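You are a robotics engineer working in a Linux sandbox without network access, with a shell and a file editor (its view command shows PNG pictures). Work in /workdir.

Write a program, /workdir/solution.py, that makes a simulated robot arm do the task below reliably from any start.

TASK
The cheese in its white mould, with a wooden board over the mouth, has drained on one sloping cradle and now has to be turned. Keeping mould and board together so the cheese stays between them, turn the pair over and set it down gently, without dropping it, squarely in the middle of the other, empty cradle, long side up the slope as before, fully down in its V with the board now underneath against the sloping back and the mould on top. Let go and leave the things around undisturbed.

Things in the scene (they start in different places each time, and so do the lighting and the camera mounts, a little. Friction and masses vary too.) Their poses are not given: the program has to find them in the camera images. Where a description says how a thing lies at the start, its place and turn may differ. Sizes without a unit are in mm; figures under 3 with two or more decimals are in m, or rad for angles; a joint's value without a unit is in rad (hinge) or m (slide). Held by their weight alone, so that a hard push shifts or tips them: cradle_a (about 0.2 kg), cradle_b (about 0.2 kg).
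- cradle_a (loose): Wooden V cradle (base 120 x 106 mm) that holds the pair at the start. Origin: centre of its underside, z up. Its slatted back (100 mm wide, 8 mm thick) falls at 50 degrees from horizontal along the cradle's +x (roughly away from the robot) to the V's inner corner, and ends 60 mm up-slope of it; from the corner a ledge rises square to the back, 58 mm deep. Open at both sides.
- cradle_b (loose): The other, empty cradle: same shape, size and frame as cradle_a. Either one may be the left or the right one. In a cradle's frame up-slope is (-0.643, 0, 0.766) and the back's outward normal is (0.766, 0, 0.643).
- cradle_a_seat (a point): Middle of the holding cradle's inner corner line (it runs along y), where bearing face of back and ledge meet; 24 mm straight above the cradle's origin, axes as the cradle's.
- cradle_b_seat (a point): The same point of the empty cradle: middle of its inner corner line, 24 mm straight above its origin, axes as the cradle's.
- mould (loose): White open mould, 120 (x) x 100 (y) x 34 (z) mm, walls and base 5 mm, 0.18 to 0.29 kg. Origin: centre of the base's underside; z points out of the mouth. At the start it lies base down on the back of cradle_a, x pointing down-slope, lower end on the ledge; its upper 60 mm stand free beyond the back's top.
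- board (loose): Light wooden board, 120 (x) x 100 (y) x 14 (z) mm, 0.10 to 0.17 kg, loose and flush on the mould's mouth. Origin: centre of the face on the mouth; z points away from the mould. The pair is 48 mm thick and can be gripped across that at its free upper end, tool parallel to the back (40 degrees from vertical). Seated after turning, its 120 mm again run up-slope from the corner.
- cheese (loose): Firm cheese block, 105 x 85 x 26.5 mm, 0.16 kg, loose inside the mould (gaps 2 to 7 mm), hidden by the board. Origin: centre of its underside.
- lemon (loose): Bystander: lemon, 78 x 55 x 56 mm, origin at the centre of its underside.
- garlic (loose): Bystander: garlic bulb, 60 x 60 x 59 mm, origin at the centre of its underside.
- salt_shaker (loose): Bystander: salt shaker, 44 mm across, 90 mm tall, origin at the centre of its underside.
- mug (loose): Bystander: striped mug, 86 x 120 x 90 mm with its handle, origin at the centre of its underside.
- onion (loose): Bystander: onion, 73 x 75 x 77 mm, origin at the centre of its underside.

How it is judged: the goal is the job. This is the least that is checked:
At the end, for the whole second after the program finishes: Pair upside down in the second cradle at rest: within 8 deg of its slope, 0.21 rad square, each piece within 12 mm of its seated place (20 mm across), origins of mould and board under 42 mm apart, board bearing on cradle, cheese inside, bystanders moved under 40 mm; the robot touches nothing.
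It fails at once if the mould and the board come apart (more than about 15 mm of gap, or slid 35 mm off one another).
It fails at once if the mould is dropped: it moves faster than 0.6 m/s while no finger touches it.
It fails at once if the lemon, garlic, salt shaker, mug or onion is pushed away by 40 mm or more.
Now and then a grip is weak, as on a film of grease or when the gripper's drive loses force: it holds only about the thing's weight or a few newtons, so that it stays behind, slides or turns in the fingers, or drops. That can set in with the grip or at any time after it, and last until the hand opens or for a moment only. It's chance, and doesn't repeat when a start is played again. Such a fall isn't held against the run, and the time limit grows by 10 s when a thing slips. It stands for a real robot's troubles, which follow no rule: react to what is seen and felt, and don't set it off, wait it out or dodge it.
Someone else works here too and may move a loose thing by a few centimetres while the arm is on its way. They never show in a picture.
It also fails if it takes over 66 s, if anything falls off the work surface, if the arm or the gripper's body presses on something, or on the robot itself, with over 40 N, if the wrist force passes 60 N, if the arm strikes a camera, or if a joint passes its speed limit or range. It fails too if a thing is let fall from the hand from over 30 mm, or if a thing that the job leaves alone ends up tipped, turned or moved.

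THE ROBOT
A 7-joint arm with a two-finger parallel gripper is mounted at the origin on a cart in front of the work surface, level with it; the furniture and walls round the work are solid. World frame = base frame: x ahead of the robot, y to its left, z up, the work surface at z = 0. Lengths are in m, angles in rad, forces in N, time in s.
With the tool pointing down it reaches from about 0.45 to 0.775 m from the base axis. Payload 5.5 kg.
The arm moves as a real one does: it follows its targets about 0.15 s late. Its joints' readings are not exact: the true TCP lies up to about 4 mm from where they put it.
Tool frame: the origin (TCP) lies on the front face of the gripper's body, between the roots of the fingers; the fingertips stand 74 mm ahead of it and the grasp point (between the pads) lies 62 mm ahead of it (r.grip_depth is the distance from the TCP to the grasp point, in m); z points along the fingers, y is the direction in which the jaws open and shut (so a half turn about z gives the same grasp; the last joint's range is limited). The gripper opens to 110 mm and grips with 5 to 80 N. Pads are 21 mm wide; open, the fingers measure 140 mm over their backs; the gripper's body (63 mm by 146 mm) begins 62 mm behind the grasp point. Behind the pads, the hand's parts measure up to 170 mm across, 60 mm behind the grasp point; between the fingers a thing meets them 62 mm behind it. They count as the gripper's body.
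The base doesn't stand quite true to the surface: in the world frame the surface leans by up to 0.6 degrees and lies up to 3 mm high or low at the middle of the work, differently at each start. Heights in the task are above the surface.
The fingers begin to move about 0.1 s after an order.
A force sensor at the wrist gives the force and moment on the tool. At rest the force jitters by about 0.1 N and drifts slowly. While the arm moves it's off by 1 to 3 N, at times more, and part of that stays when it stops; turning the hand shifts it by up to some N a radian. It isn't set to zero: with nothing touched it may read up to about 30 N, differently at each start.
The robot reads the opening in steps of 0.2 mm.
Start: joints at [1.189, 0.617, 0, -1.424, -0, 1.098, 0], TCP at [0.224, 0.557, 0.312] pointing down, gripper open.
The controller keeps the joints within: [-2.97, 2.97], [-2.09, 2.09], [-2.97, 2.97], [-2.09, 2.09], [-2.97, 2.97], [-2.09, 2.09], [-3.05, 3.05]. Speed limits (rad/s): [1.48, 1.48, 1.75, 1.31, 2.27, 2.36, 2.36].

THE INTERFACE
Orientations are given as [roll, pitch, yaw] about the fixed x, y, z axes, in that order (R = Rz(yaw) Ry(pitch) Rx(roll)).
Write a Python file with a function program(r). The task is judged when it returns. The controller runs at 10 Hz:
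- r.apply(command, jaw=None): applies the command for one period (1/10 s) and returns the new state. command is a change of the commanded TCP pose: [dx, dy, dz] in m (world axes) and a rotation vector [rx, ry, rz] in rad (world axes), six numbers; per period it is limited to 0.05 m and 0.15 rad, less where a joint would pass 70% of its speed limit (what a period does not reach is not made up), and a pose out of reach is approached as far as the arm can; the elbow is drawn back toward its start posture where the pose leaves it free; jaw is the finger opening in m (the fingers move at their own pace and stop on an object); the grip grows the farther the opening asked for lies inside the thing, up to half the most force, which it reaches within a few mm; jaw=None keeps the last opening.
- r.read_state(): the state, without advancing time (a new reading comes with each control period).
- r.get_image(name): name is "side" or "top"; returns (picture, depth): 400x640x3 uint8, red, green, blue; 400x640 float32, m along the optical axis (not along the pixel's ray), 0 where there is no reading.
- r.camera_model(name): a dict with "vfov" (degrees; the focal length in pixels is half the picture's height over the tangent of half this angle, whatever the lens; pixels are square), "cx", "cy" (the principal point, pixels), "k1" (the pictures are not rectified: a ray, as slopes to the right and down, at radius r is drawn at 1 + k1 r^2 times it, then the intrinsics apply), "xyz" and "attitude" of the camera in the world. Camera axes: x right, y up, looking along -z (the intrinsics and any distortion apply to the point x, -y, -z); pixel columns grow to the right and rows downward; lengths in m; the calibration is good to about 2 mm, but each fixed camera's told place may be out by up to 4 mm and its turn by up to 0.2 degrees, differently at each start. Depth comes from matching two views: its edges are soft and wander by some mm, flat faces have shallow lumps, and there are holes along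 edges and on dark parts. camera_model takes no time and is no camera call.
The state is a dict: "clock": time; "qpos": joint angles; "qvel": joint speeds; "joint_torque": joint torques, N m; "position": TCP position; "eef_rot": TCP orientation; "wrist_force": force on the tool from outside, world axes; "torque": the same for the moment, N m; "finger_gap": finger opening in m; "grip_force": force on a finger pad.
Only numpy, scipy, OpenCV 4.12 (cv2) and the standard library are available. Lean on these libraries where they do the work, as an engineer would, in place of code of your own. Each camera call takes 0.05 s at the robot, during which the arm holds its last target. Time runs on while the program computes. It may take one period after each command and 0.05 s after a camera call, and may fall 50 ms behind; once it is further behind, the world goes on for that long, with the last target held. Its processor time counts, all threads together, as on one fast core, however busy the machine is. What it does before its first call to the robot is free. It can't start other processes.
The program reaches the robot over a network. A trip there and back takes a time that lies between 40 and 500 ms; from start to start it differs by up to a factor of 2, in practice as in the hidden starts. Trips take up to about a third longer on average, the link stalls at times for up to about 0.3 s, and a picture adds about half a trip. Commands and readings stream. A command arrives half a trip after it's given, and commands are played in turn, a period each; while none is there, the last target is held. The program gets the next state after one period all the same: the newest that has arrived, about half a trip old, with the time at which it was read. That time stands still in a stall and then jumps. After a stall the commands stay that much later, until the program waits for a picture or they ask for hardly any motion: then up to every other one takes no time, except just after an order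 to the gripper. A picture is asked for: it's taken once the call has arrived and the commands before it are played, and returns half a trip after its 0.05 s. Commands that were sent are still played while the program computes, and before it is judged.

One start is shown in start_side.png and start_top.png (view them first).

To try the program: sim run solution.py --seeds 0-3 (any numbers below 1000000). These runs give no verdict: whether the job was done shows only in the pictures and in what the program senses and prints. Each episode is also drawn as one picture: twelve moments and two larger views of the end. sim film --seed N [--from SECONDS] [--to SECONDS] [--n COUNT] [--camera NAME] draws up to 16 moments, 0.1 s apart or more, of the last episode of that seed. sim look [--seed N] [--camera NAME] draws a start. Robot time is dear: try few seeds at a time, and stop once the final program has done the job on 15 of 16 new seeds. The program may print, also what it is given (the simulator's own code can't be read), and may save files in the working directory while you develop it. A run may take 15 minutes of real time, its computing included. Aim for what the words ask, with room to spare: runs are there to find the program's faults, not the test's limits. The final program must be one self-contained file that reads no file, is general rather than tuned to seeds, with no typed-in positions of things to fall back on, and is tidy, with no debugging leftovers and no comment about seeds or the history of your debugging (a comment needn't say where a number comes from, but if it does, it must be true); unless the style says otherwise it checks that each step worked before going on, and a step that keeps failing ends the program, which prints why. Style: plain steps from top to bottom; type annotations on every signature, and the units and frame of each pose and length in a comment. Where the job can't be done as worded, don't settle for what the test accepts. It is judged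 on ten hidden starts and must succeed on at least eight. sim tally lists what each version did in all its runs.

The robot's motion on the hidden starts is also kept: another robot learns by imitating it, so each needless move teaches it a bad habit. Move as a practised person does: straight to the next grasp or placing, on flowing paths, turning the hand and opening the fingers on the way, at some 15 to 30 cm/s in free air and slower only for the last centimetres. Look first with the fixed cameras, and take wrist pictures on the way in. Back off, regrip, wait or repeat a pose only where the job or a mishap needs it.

View /workdir/start_side.png

View /workdir/start_top.png

```bash
cd /workdir; ls -la; sim --help; sim run --help; sim film --help; sim look --help; nproc; python3 -V; python3 -c "import matplotlib"
```

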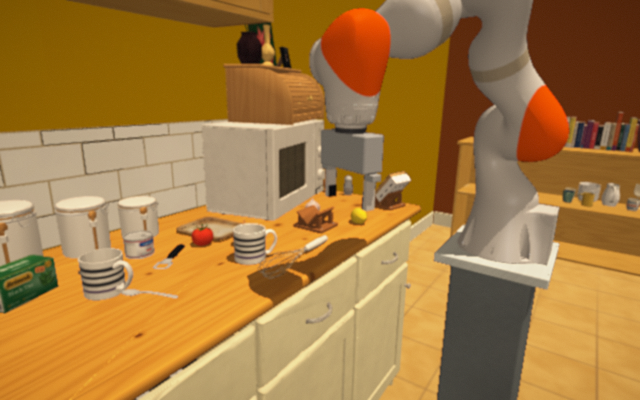

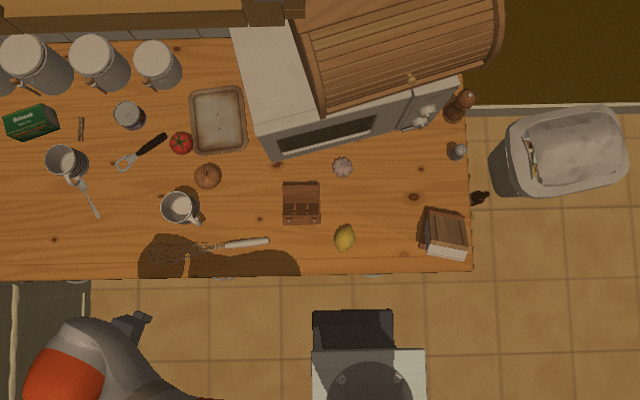

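```text
total 760
drwxr-xr-x  3 agent agent   4096 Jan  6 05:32 .
drwxr-xr-x 23 root  root    4096 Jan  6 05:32 ..
drwxr-xr-x  2 agent agent   4096 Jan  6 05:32 pics
-rw-r--r--  1 agent agent 344649 Jan  1  1970 start_side.png
-rw-r--r--  1 agent agent 415831 Jan  1  1970 start_top.png
usage: sim [-h] {run,look,film,tally} ...

positional arguments:
  {run,look,film,tally}

options:
  -h, --help            show this help message and exit
usage: sim run [-h] [--seeds SEEDS] [--film] program

positional arguments:
  program

options:
  -h, --help     show this help message and exit
  --seeds SEEDS
  --film
usage: sim film [-h] [--seed SEED] [--from START] [--to STOP] [--n N]
                [--camera CAMERA]

options:
  -h, --help       show this help message and exit
  --seed SEED
  --from START
  --to STOP
  --n N
  --camera CAMERA
usage: sim look [-h] [--seed SEED] [--camera CAMERA]

options:
  -h, --help       show this help message and exit
  --seed SEED
  --camera CAMERA
4
Python 3.13.15
Traceback (most recent call last):
  File "<string>", line 1, in <module>
    import matplotlib
ModuleNotFoundError: No module named 'matplotlib'
```

```bash
cd /workdir; mkdir -p data; cat > cap.py <<'E'
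import numpy as np, pickle, time
def program(r):
    s=r.read_state()
    d={'s':s}
    for n in ('top','side'):
        d[n]=[r.get_image(n) for _ in range(3)]
        d[n+'_m']=r.camera_model(n)
    print(s, d['top_m'], d['side_m'], r.read_state()['clock'], r.grip_depth, [a for a in dir(r) if a[0]!='_'])
    import os
    k=len(os.listdir('/workdir/data'))
    pickle.dump(d,open('/workdir/data/c%d_%d.pkl'%(k,int(abs(d['top_m']['xyz'][0])*1e6)),'wb'))
E
sim run cap.py --seeds 0-5; ls data pics; sim tally
```

```text
seed 0: ran (3.86 s)
  peaks (forces smoothed over 0.04 s; joint_speed as a share of its limit): {'wrist_N': 0.03, 'joint_speed': 0.0}
  printed:
    {'clock': 0.0, 'qpos': array([ 1.18899493e+00,  6.17297328e-01,  9.56603389e-06, -1.42439765e+00,
           -7.65825327e-08,  1.09828787e+00,  9.35766020e-06]), 'qvel': array([-0.00182837, -0.00074112, -0.00169474,  0.0001203 ,  0.00086994,
            0.00309451,  0.00022002]), 'joint_torque': array([-1.51994855e-01, -6.05304292e+01, -4.69843245e-01,  2.45737665e+01,
           -6.34271278e-01,  3.25420838e-02,  5.86017910e-03]), 'position': array([0.22351816, 0.55671683, 0.31151259]), 'eef_rot': array([ 3.14158717e+00,  1.60979799e-03, -1.95259926e+00]), 'wrist_force': array([  5.41424088,  10.2700696 , -17.193684  ]), 'torque': array([ 0.45080977, -0.05623208,  0.10669265]), 'grip_force': 0.0, 'finger_gap': 0.110442} {'vfov': 44.52071966673128, 'cx': 322.28435247820414, 'cy': 198.89612899718946, 'k1': -0.027036701812120777, 'xyz': array([0.44428844, 0.13538996, 1.39197158]), 'attitude': array([ 0.10527889,  0.00356856, -1.56671187])} {'vfov': 53.54791764786917, 'cx': 324.2590846107222, 'cy': 198.04369963909093, 'k1': 0.029294646113399898, 'xyz': array([-0.18302383,  1.26984324,  0.45586714]), 'attitude': array([ 1.30760738,  0.01885273, -2.5738959 ])} 2.425 0.0615 ['MotionError', 'apply', 'camera_model', 'get_image', 'grip_depth', 'read_state']
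seed 1: ran (3.75 s)
  peaks (forces smoothed over 0.04 s; joint_speed as a share of its limit): {'wrist_N': 0.05, 'joint_speed': 0.0}
  printed:
    {'clock': 0.0, 'qpos': array([ 1.18900122e+00,  6.17302951e-01,  1.16589197e-06, -1.42440374e+00,
            1.66352221e-06,  1.09830383e+00, -2.57948502e-06]), 'qvel': array([-0.00167036, -0.0001428 ,  0.00217519,  0.00182954,  0.00140924,
            0.00193391,  0.00091915]), 'joint_torque': array([-4.68660929e-01, -6.02295193e+01, -6.15136397e-01,  2.47219834e+01,
           -6.47430477e-01,  5.24763432e-03,  5.73655231e-03]), 'position': array([0.22351616, 0.55671117, 0.31150704]), 'eef_rot': array([ 3.14159050e+00,  1.58213412e-03, -1.95258867e+00]), 'wrist_force': array([ 1.49178202, -9.88779546, -4.43624213]), 'torque': array([ 0.01170052, -0.06015804,  0.12325886]), 'grip_force': 0.0, 'finger_gap': 0.110442} {'vfov': 44.52071966673128, 'cx': 322.28435247820414, 'cy': 198.89612899718946, 'k1': -0.027036701812120777, 'xyz': array([0.4577798, 0.1324513, 1.3871659]), 'attitude': array([ 0.0725008 , -0.00708062, -1.59007464])} {'vfov': 53.54791764786917, 'cx': 324.2590846107222, 'cy': 198.04369963909093, 'k1': 0.029294646113399898, 'xyz': array([-0.16166119,  1.27782095,  0.47497827]), 'attitude': array([ 1.28617211e+00,  8.65740214e-04, -2.58946406e+00])} 2.3417 0.0615 ['MotionError', 'apply', 'camera_model', 'get_image', 'grip_depth', 'read_state']
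seed 2: ran (3.96 s)
  peaks (forces smoothed over 0.04 s; joint_speed as a share of its limit): {'wrist_N': 0.03, 'joint_speed': 0.0}
  printed:
    {'clock': 0.0, 'qpos': array([ 1.18900921e+00,  6.17303104e-01,  5.07403351e-06, -1.42439825e+00,
           -4.89191387e-06,  1.09830880e+00,  1.44881415e-06]), 'qvel': array([ 0.00116627,  0.00078646,  0.00115039, -0.00143095,  0.00095143,
            0.00034146,  0.00018499]), 'joint_torque': array([-7.46639124e-02, -6.05980368e+01, -4.38673257e-01,  2.45425837e+01,
           -6.27781835e-01,  3.97172871e-02, -9.33501759e-04]), 'position': array([0.22351138, 0.55671427, 0.31150891]), 'eef_rot': array([-3.14159123e+00,  1.58250284e-03, -1.95257853e+00]), 'wrist_force': array([ -0.40602559,  -3.68808265, -14.78097942]), 'torque': array([-0.07226109, -0.20060393,  0.05085755]), 'grip_force': 0.0, 'finger_gap': 0.110442} {'vfov': 44.52071966673128, 'cx': 322.28435247820414, 'cy': 198.89612899718946, 'k1': -0.027036701812120777, 'xyz': array([0.42833039, 0.11532345, 1.41205269]), 'attitude': array([ 0.10263847,  0.01226707, -1.59979834])} {'vfov': 53.54791764786917, 'cx': 324.2590846107222, 'cy': 198.04369963909093, 'k1': 0.029294646113399898, 'xyz': array([-0.1618703 ,  1.26803599,  0.47042417]), 'attitude': array([ 1.29807084,  0.02912262, -2.56606507])} 2.5333 0.0615 ['MotionError', 'apply', 'camera_model', 'get_image', 'grip_depth', 'read_state']
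seed 3: ran (4.18 s)
  peaks (forces smoothed over 0.04 s; joint_speed as a share of its limit): {'wrist_N': 0.02, 'joint_speed': 0.0}
  printed:
    {'clock': 0.0, 'qpos': array([ 1.18900340e+00,  6.17302127e-01, -1.02734559e-06, -1.42439895e+00,
            9.73632947e-06,  1.09830076e+00,  3.42601327e-06]), 'qvel': array([ 1.64498503e-04,  1.09672027e-03, -2.75300384e-04, -6.88624329e-04,
            4.37922626e-06, -9.93596877e-04,  1.59568670e-04]), 'joint_torque': array([ 4.81609003e-01, -6.05692016e+01, -1.67791937e-01,  2.45474716e+01,
           -6.00903487e-01,  4.06658922e-02,  7.04790055e-03]), 'position': array([0.22351555, 0.55671417, 0.31150925]), 'eef_rot': array([ 3.14158457e+00,  1.59081609e-03, -1.95259795e+00]), 'wrist_force': array([4.8770324 , 0.05420002, 0.59962066]), 'torque': array([-0.00553316, -0.06226597,  0.02919541]), 'grip_force': 0.0, 'finger_gap': 0.110442} {'vfov': 44.52071966673128, 'cx': 322.28435247820414, 'cy': 198.89612899718946, 'k1': -0.027036701812120777, 'xyz': array([0.43233695, 0.1205239 , 1.40457972]), 'attitude': array([ 0.09815882,  0.00779517, -1.58329016])} {'vfov': 53.54791764786917, 'cx': 324.2590846107222, 'cy': 198.04369963909093, 'k1': 0.029294646113399898, 'xyz': array([-0.18797617,  1.26661263,  0.45411969]), 'attitude': array([ 1.29926027, -0.01853413, -2.54363685])} 2.7167 0.0615 ['MotionError', 'apply', 'camera_model', 'get_image', 'grip_depth', 'read_state']
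seed 4: ran (4.76 s)
  peaks (forces smoothed over 0.04 s; joint_speed as a share of its limit): {'wrist_N': 0.03, 'joint_speed': 0.0}
  printed:
    {'clock': 0.0, 'qpos': array([ 1.18900247e+00,  6.17303177e-01,  3.31510392e-06, -1.42439409e+00,
            2.95780834e-06,  1.09830016e+00, -9.69806464e-06]), 'qvel': array([-4.61818944e-04, -8.09013806e-04, -8.75078522e-04,  7.08148986e-04,
            8.14957797e-04,  2.61722334e-04, -1.07627344e-05]), 'joint_torque': array([-3.04500179e-01, -6.02340521e+01, -5.44124801e-01,  2.47191430e+01,
           -6.46304864e-01,  1.09991543e-02, -2.60551533e-03]), 'position': array([0.22351589, 0.55671616, 0.31151035]), 'eef_rot': array([ 3.14158811e+00,  1.59522419e-03, -1.95257913e+00]), 'wrist_force': array([-12.22154144,  -1.08932884,  -3.6582381 ]), 'torque': array([-0.06557688,  0.35533846,  0.14751006]), 'grip_force': 0.0, 'finger_gap': 0.110442} {'vfov': 44.52071966673128, 'cx': 322.28435247820414, 'cy': 198.89612899718946, 'k1': -0.027036701812120777, 'xyz': array([0.4562148 , 0.13263292, 1.38745523]), 'attitude': array([ 0.10180748, -0.00752601, -1.60227932])} {'vfov': 53.54791764786917, 'cx': 324.2590846107222, 'cy': 198.04369963909093, 'k1': 0.029294646113399898, 'xyz': array([-0.17367902,  1.280357  ,  0.47548988]), 'attitude': array([ 1.30464818, -0.03052951, -2.55910845])} 3.3 0.0615 ['MotionError', 'apply', 'camera_model', 'get_image', 'grip_depth', 'read_state']
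seed 5: ran (4.05 s)
  peaks (forces smoothed over 0.04 s; joint_speed as a share of its limit): {'wrist_N': 0.03, 'joint_speed': 0.0}
  printed:
    {'clock': 0.0, 'qpos': array([ 1.18900384e+00,  6.17296795e-01,  1.74778705e-06, -1.42440828e+00,
            4.16531127e-06,  1.09829277e+00, -1.15643416e-05]), 'qvel': array([-0.00104777, -0.00186034,  0.00071523, -0.00035895,  0.00066205,
           -0.0030317 , -0.00111611]), 'joint_torque': array([-2.15202019e-01, -6.06307419e+01, -5.04142251e-01,  2.45195557e+01,
           -6.39529354e-01,  4.10349488e-02,  8.43967063e-03]), 'position': array([0.2235143 , 0.55671282, 0.31150912]), 'eef_rot': array([ 3.14158795e+00,  1.59479967e-03, -1.95257773e+00]), 'wrist_force': array([  2.2935101 , -12.05905507,  -2.37838614]), 'torque': array([-0.76592397, -0.04600301, -0.49237512]), 'grip_force': 0.0, 'finger_gap': 0.110442} {'vfov': 44.52071966673128, 'cx': 322.28435247820414, 'cy': 198.89612899718946, 'k1': -0.027036701812120777, 'xyz': array([0.42213197, 0.11859609, 1.41234971]), 'attitude': array([ 0.112568  ,  0.0067784 , -1.58926016])} {'vfov': 53.54791764786917, 'cx': 324.2590846107222, 'cy': 198.04369963909093, 'k1': 0.029294646113399898, 'xyz': array([-0.15343398,  1.26362309,  0.46347518]), 'attitude': array([ 1.28895225,  0.02567855, -2.57918045])} 2.625 0.0615 ['MotionError', 'apply', 'camera_model', 'get_image', 'grip_depth', 'read_state']
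6 run
data:
c0_432336.pkl
c1_457779.pkl
c2_444288.pkl
c3_428330.pkl
c4_422131.pkl
c5_456214.pkl

pics:
version 1, cap.py: 6 runs, on seeds 0-5; peak wrist force 0 N, highest fall 0 mm, largest shift of a thing to be left alone 0 mm
The program as it stands hasn't run.
```

```bash
cd /workdir; cat > view.py <<'E'
import pickle,glob,cv2,numpy as np
from scipy.spatial.transform import Rotation as Rot
def cloud(depth,m):
    h,w=depth.shape; f=h/2/np.tan(np.radians(m['vfov'])/2)
    u,v=np.meshgrid(np.arange(w),np.arange(h))
    xd=(u-m['cx'])/f; yd=(v-m['cy'])/f
    x,y=xd,yd
    for _ in range(5):
        s=1+m['k1']*(x*x+y*y); x,y=xd/s,yd/s
    P=np.stack([x*depth,-y*depth,-depth],-1)
    return P@Rot.from_euler('xyz',m['attitude']).as_matrix().T+m['xyz']
if __name__=='__main__':
  rows=[];rows2=[]
  for fn in sorted(glob.glob('data/c*.pkl')):
    d=pickle.load(open(fn,'rb'))
    im,de=d['top'][0]; P=cloud(de,d['top_m'])
    z=cv2.applyColorMap(np.clip((P[...,2]+.01)/.17*255,0,255).astype(np.uint8),cv2.COLORMAP_TURBO); z[de==0]=0
    c=(slice(110,300),slice(180,520))
    rows.append(cv2.resize(np.hstack([im[c][...,::-1],z[c]]),None,fx=2.5,fy=2.5,interpolation=cv2.INTER_NEAREST))
    im,de=d['side'][0]; P=cloud(de,d['side_m'])
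    z=cv2.applyColorMap(np.clip((P[...,2]+.01)/.17*255,0,255).astype(np.uint8),cv2.COLORMAP_TURBO); z[de==0]=0
    c=(slice(140,270),slice(240,450))
    rows2.append(cv2.resize(np.hstack([im[c][...,::-1],z[c]]),None,fx=3.5,fy=3.5,interpolation=cv2.INTER_NEAREST))
  cv2.imwrite('a.png',np.vstack(rows[:3]));cv2.imwrite('b.png',np.vstack(rows[3:]));cv2.imwrite('c.png',np.vstack(rows2[:3]))
E
python3 view.py
```

View /workdir/a.png

View /workdir/b.png

View /workdir/c.png

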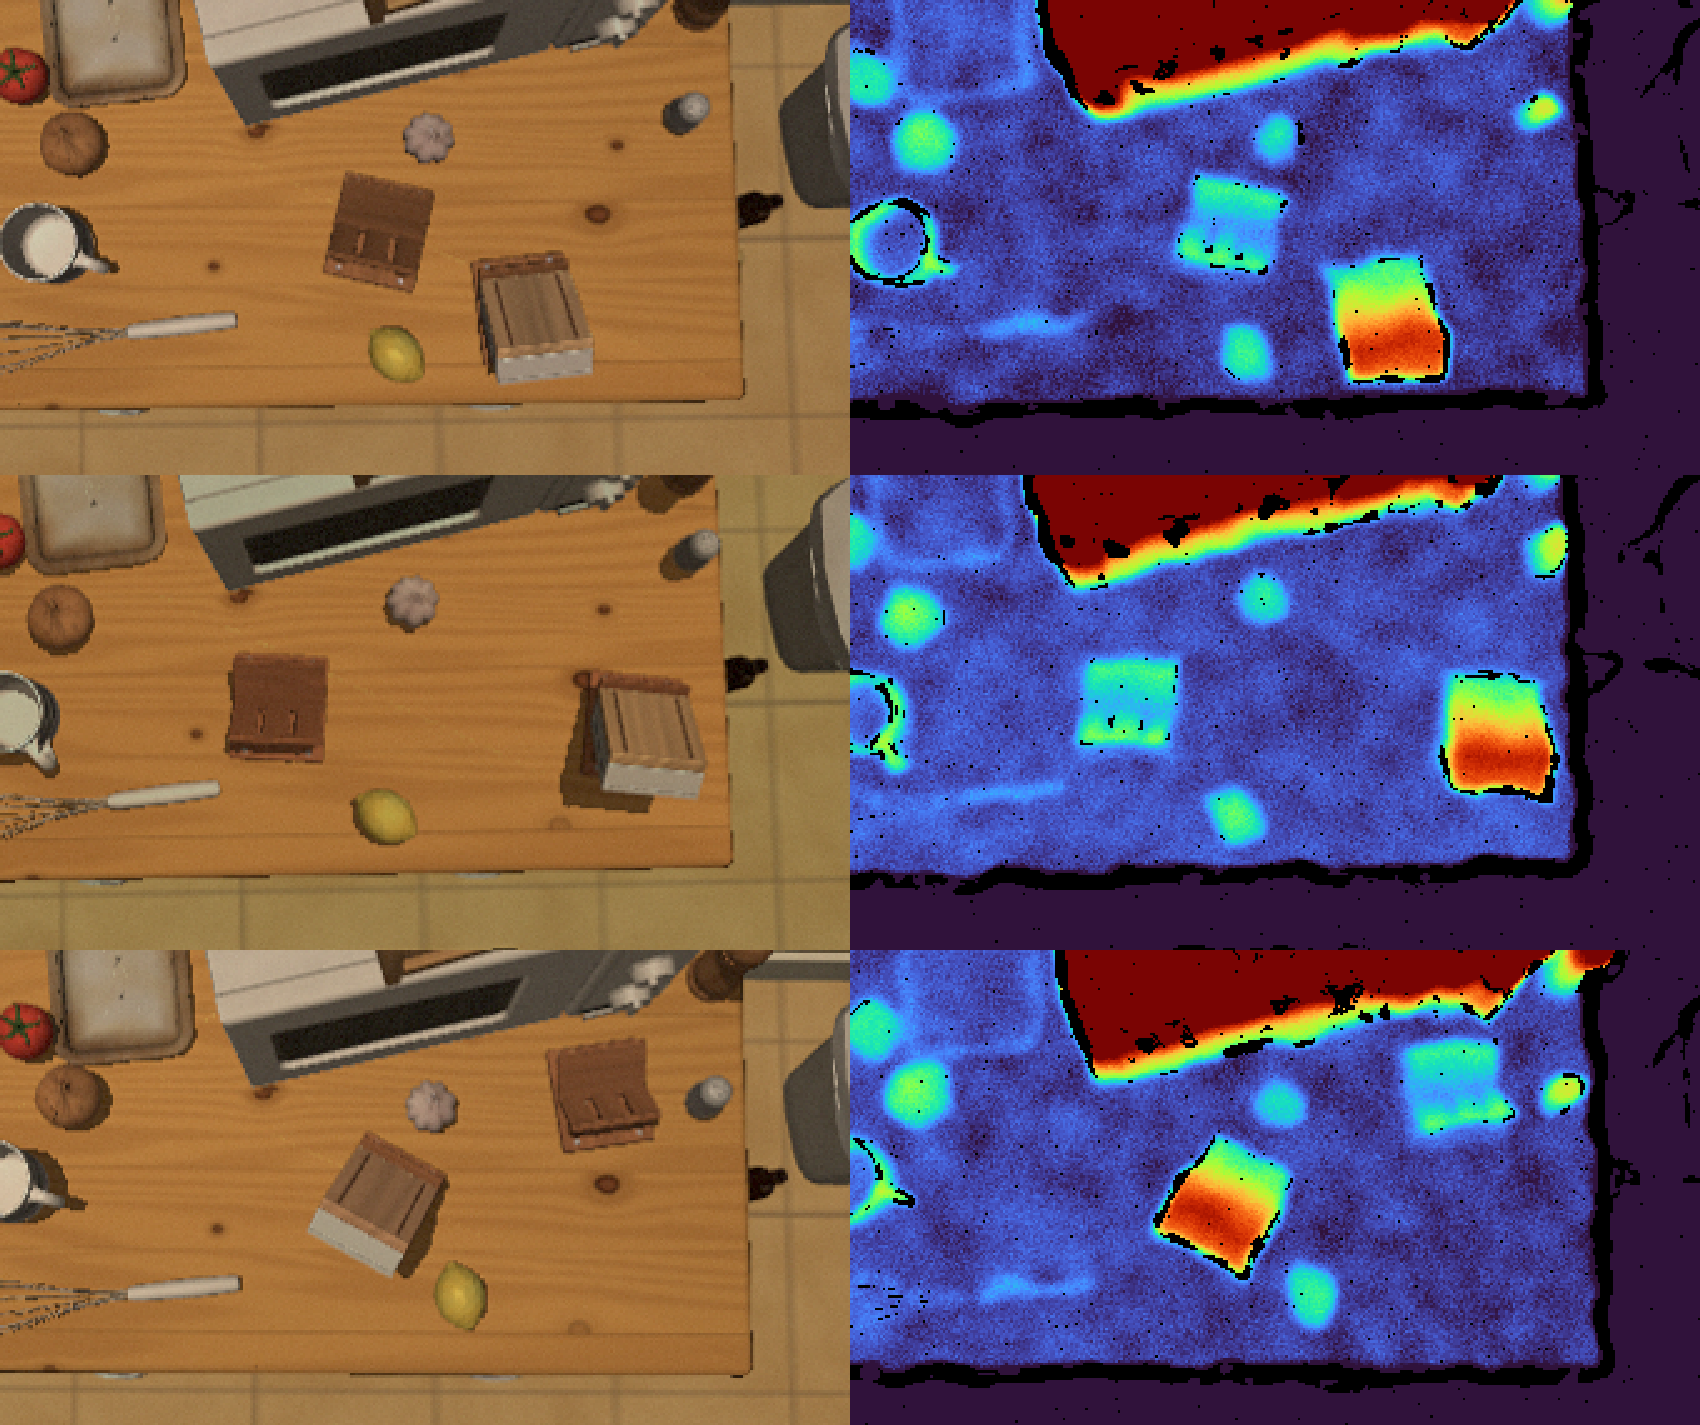

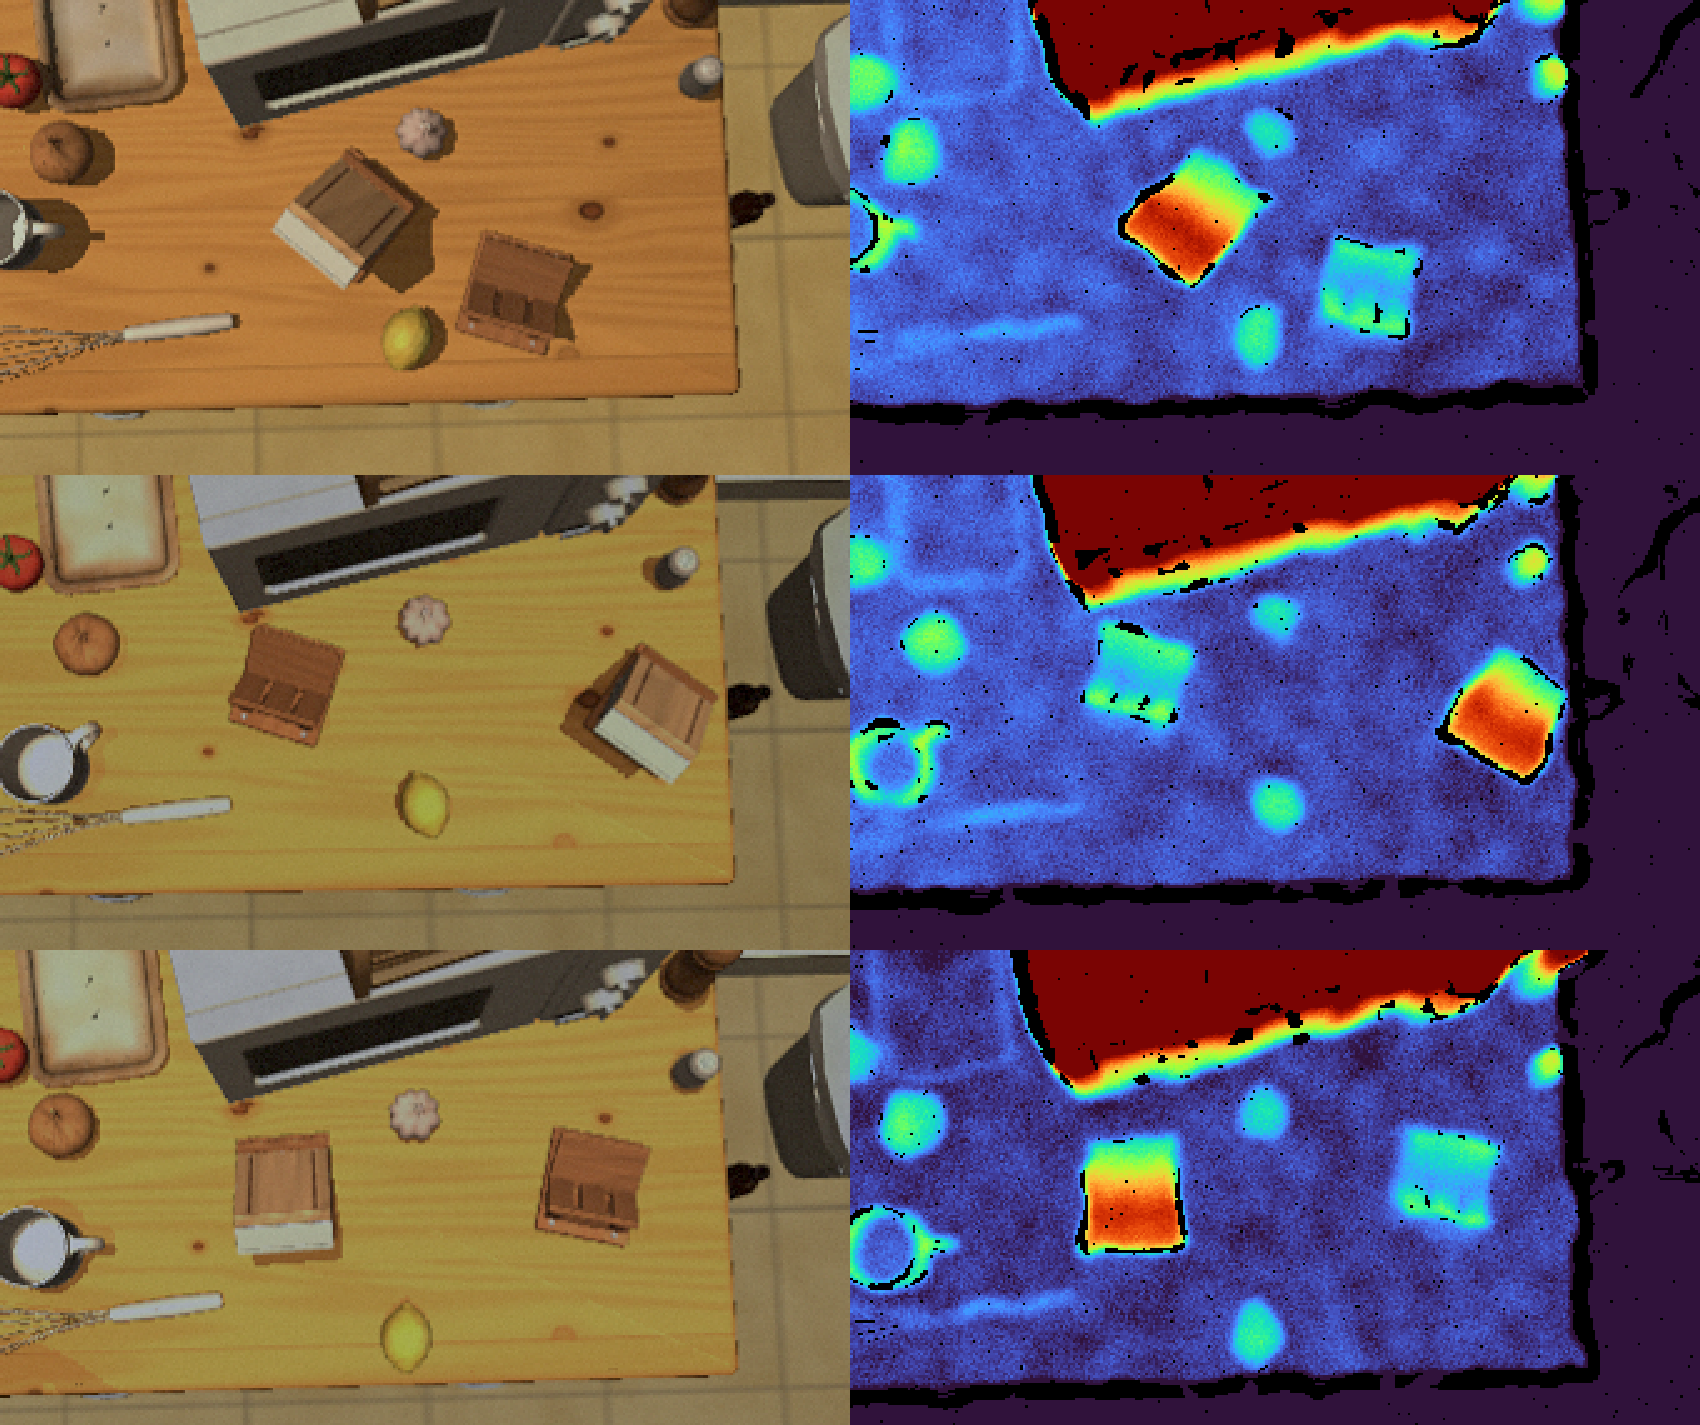

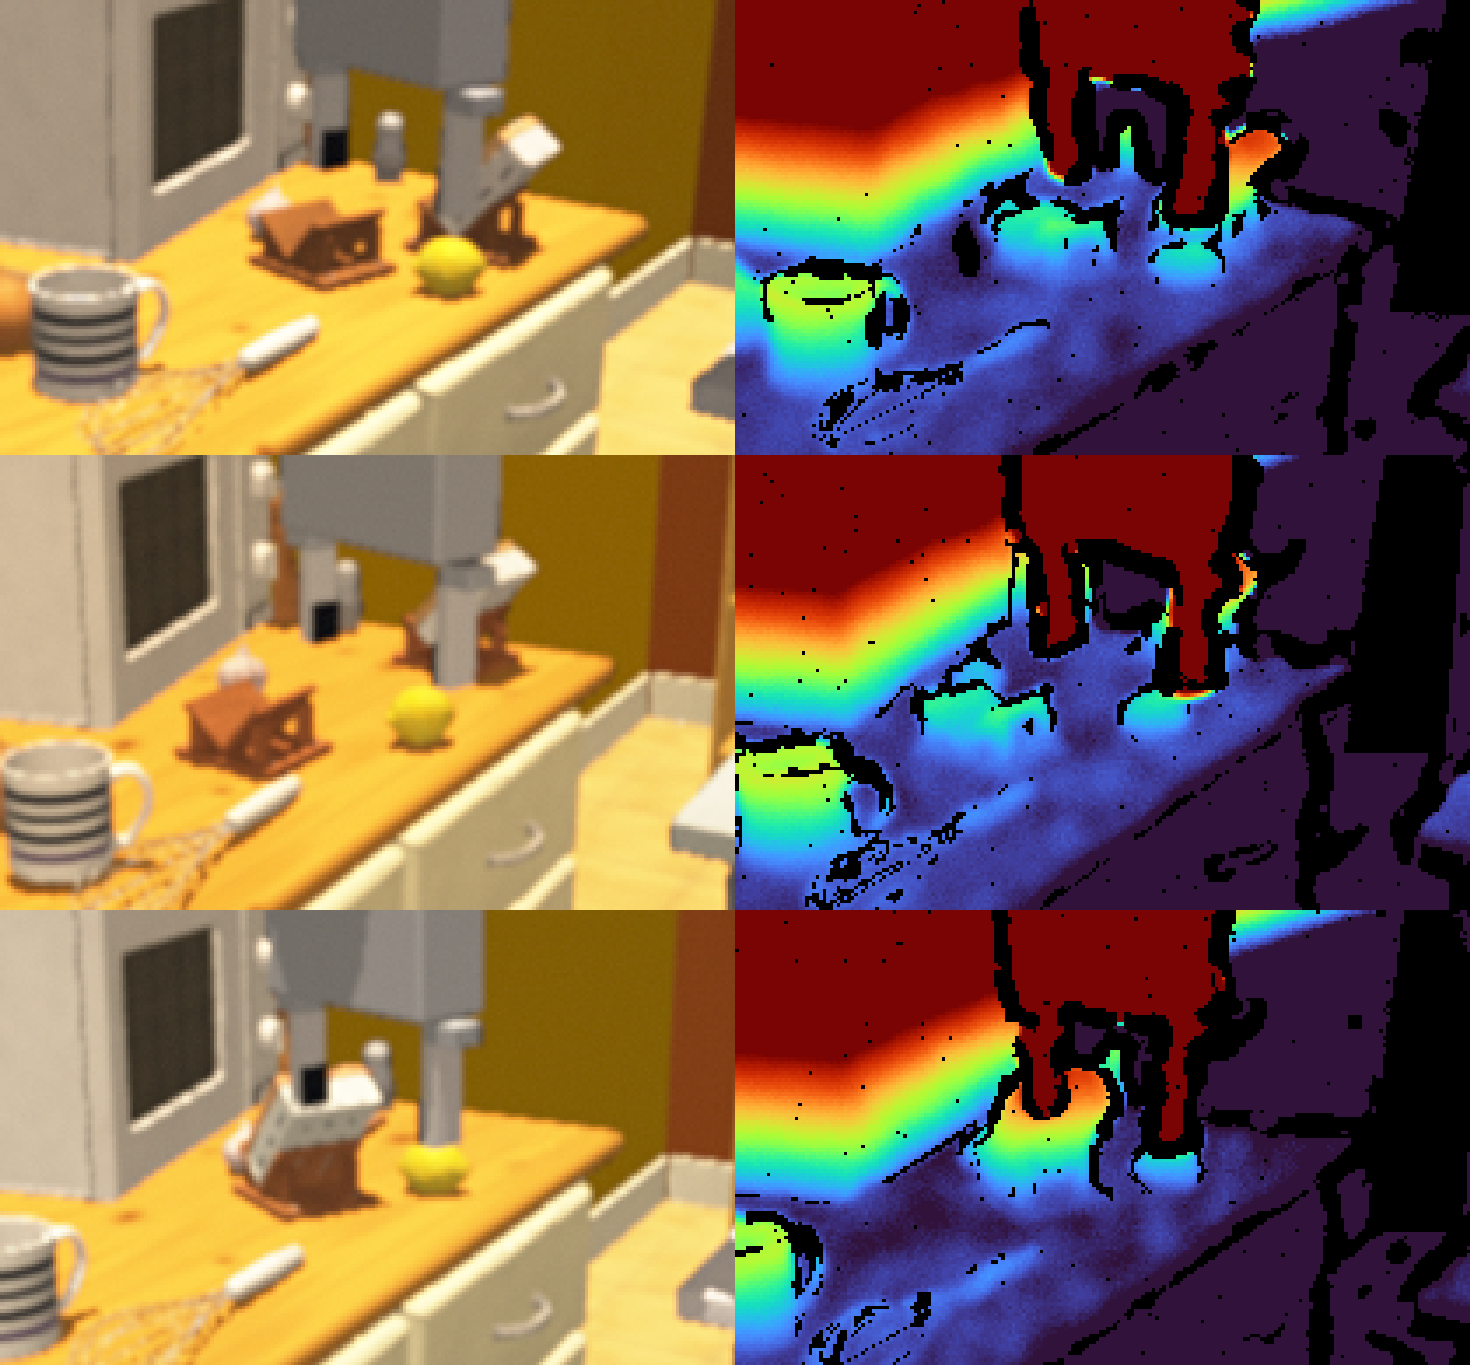

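```bash
cd /workdir; sim look --seed 7; sim look --seed 7 --camera top; ls pics; cat > v2.py <<'E'
from view import *
from scipy import ndimage as ndi
tiles=[]
for fn in sorted(glob.glob('data/c*.pkl')):
    d=pickle.load(open(fn,'rb'))
    im=np.mean([x[0] for x in d['top']],0).astype(np.uint8); de=d['top'][0][1]; P=cloud(de,d['top_m'])
    print(fn,'frame-to-frame depth sd',np.std(cv2.blur(de-d['top'][1][1],(5,5))[200:260,100:150]),np.std(cv2.blur(P[...,2],(5,5))[230:270,10:120]))
    m=(P[...,2]>.025)&(de>0)&(P[...,0]<.85)&(P[...,1]<.3)
    L,n=ndi.label(m); t=[]
    for i in range(1,n+1):
        k=L==i
        if 900<k.sum()<3000 and P[k][:,2].max()<.2:
            v,u=ndi.center_of_mass(k); print('  ',k.sum(),P[k].mean(0).round(3),P[k][:,2].max().round(3))
            t.append(cv2.resize(im[int(v)-35:int(v)+35,int(u)-35:int(u)+35,::-1],None,fx=6,fy=6,interpolation=cv2.INTER_CUBIC))
    tiles+=t
while len(tiles)%4: tiles.append(tiles[0]*0)
cv2.imwrite('a.png',np.vstack([np.hstack(tiles[i:i+4]) for i in range(0,len(tiles),4)]))
E
python3 v2.py
```

View /workdir/a.png

```text
picture: /workdir/pics/look_1.png
picture: /workdir/pics/look_2.png
look_1.png
look_2.png
data/c0_432336.pkl frame-to-frame depth sd 0.028179415 0.019867180440633292
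   1018 [0.566 0.105 0.042] 0.065
   1849 [ 0.457 -0.061  0.096] 0.147
data/c1_457779.pkl frame-to-frame depth sd 0.027647458 0.05390432991032269
   1289 [0.552 0.208 0.044] 0.07
   1834 [ 0.509 -0.182  0.099] 0.151
data/c2_444288.pkl frame-to-frame depth sd 0.024795404 0.017416020097631355
   1196 [ 0.688 -0.136  0.042] 0.068
   1664 [0.55  0.119 0.102] 0.152
   1420 [0.087 0.006 0.08 ] 0.17
data/c3_428330.pkl frame-to-frame depth sd 0.026711898 0.016848194615837652
   1693 [0.573 0.138 0.103] 0.154
   1160 [ 0.492 -0.049  0.042] 0.066
data/c4_422131.pkl frame-to-frame depth sd 0.024845032 0.021665387140986696
   1221 [0.605 0.201 0.045] 0.075
   1516 [ 0.549 -0.199  0.105] 0.149
data/c5_456214.pkl frame-to-frame depth sd 0.026626827 0.01571193782177924
   1195 [ 0.581 -0.147  0.041] 0.067
   1639 [0.568 0.199 0.099] 0.146
   1076 [0.084 0.004 0.073] 0.143
Traceback (most recent call last):
  File "/workdir/v2.py", line 17, in <module>
    cv2.imwrite('a.png',np.vstack([np.hstack(tiles[i:i+4]) for i in range(0,len(tiles),4)]))
                                   ~~~~~~~~~^^^^^^^^^^^^^^
ValueError: all the input array dimensions except for the concatenation axis must match exactly, but along dimension 0, the array at index 0 has size 420 and the array at index 2 has size 282
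```

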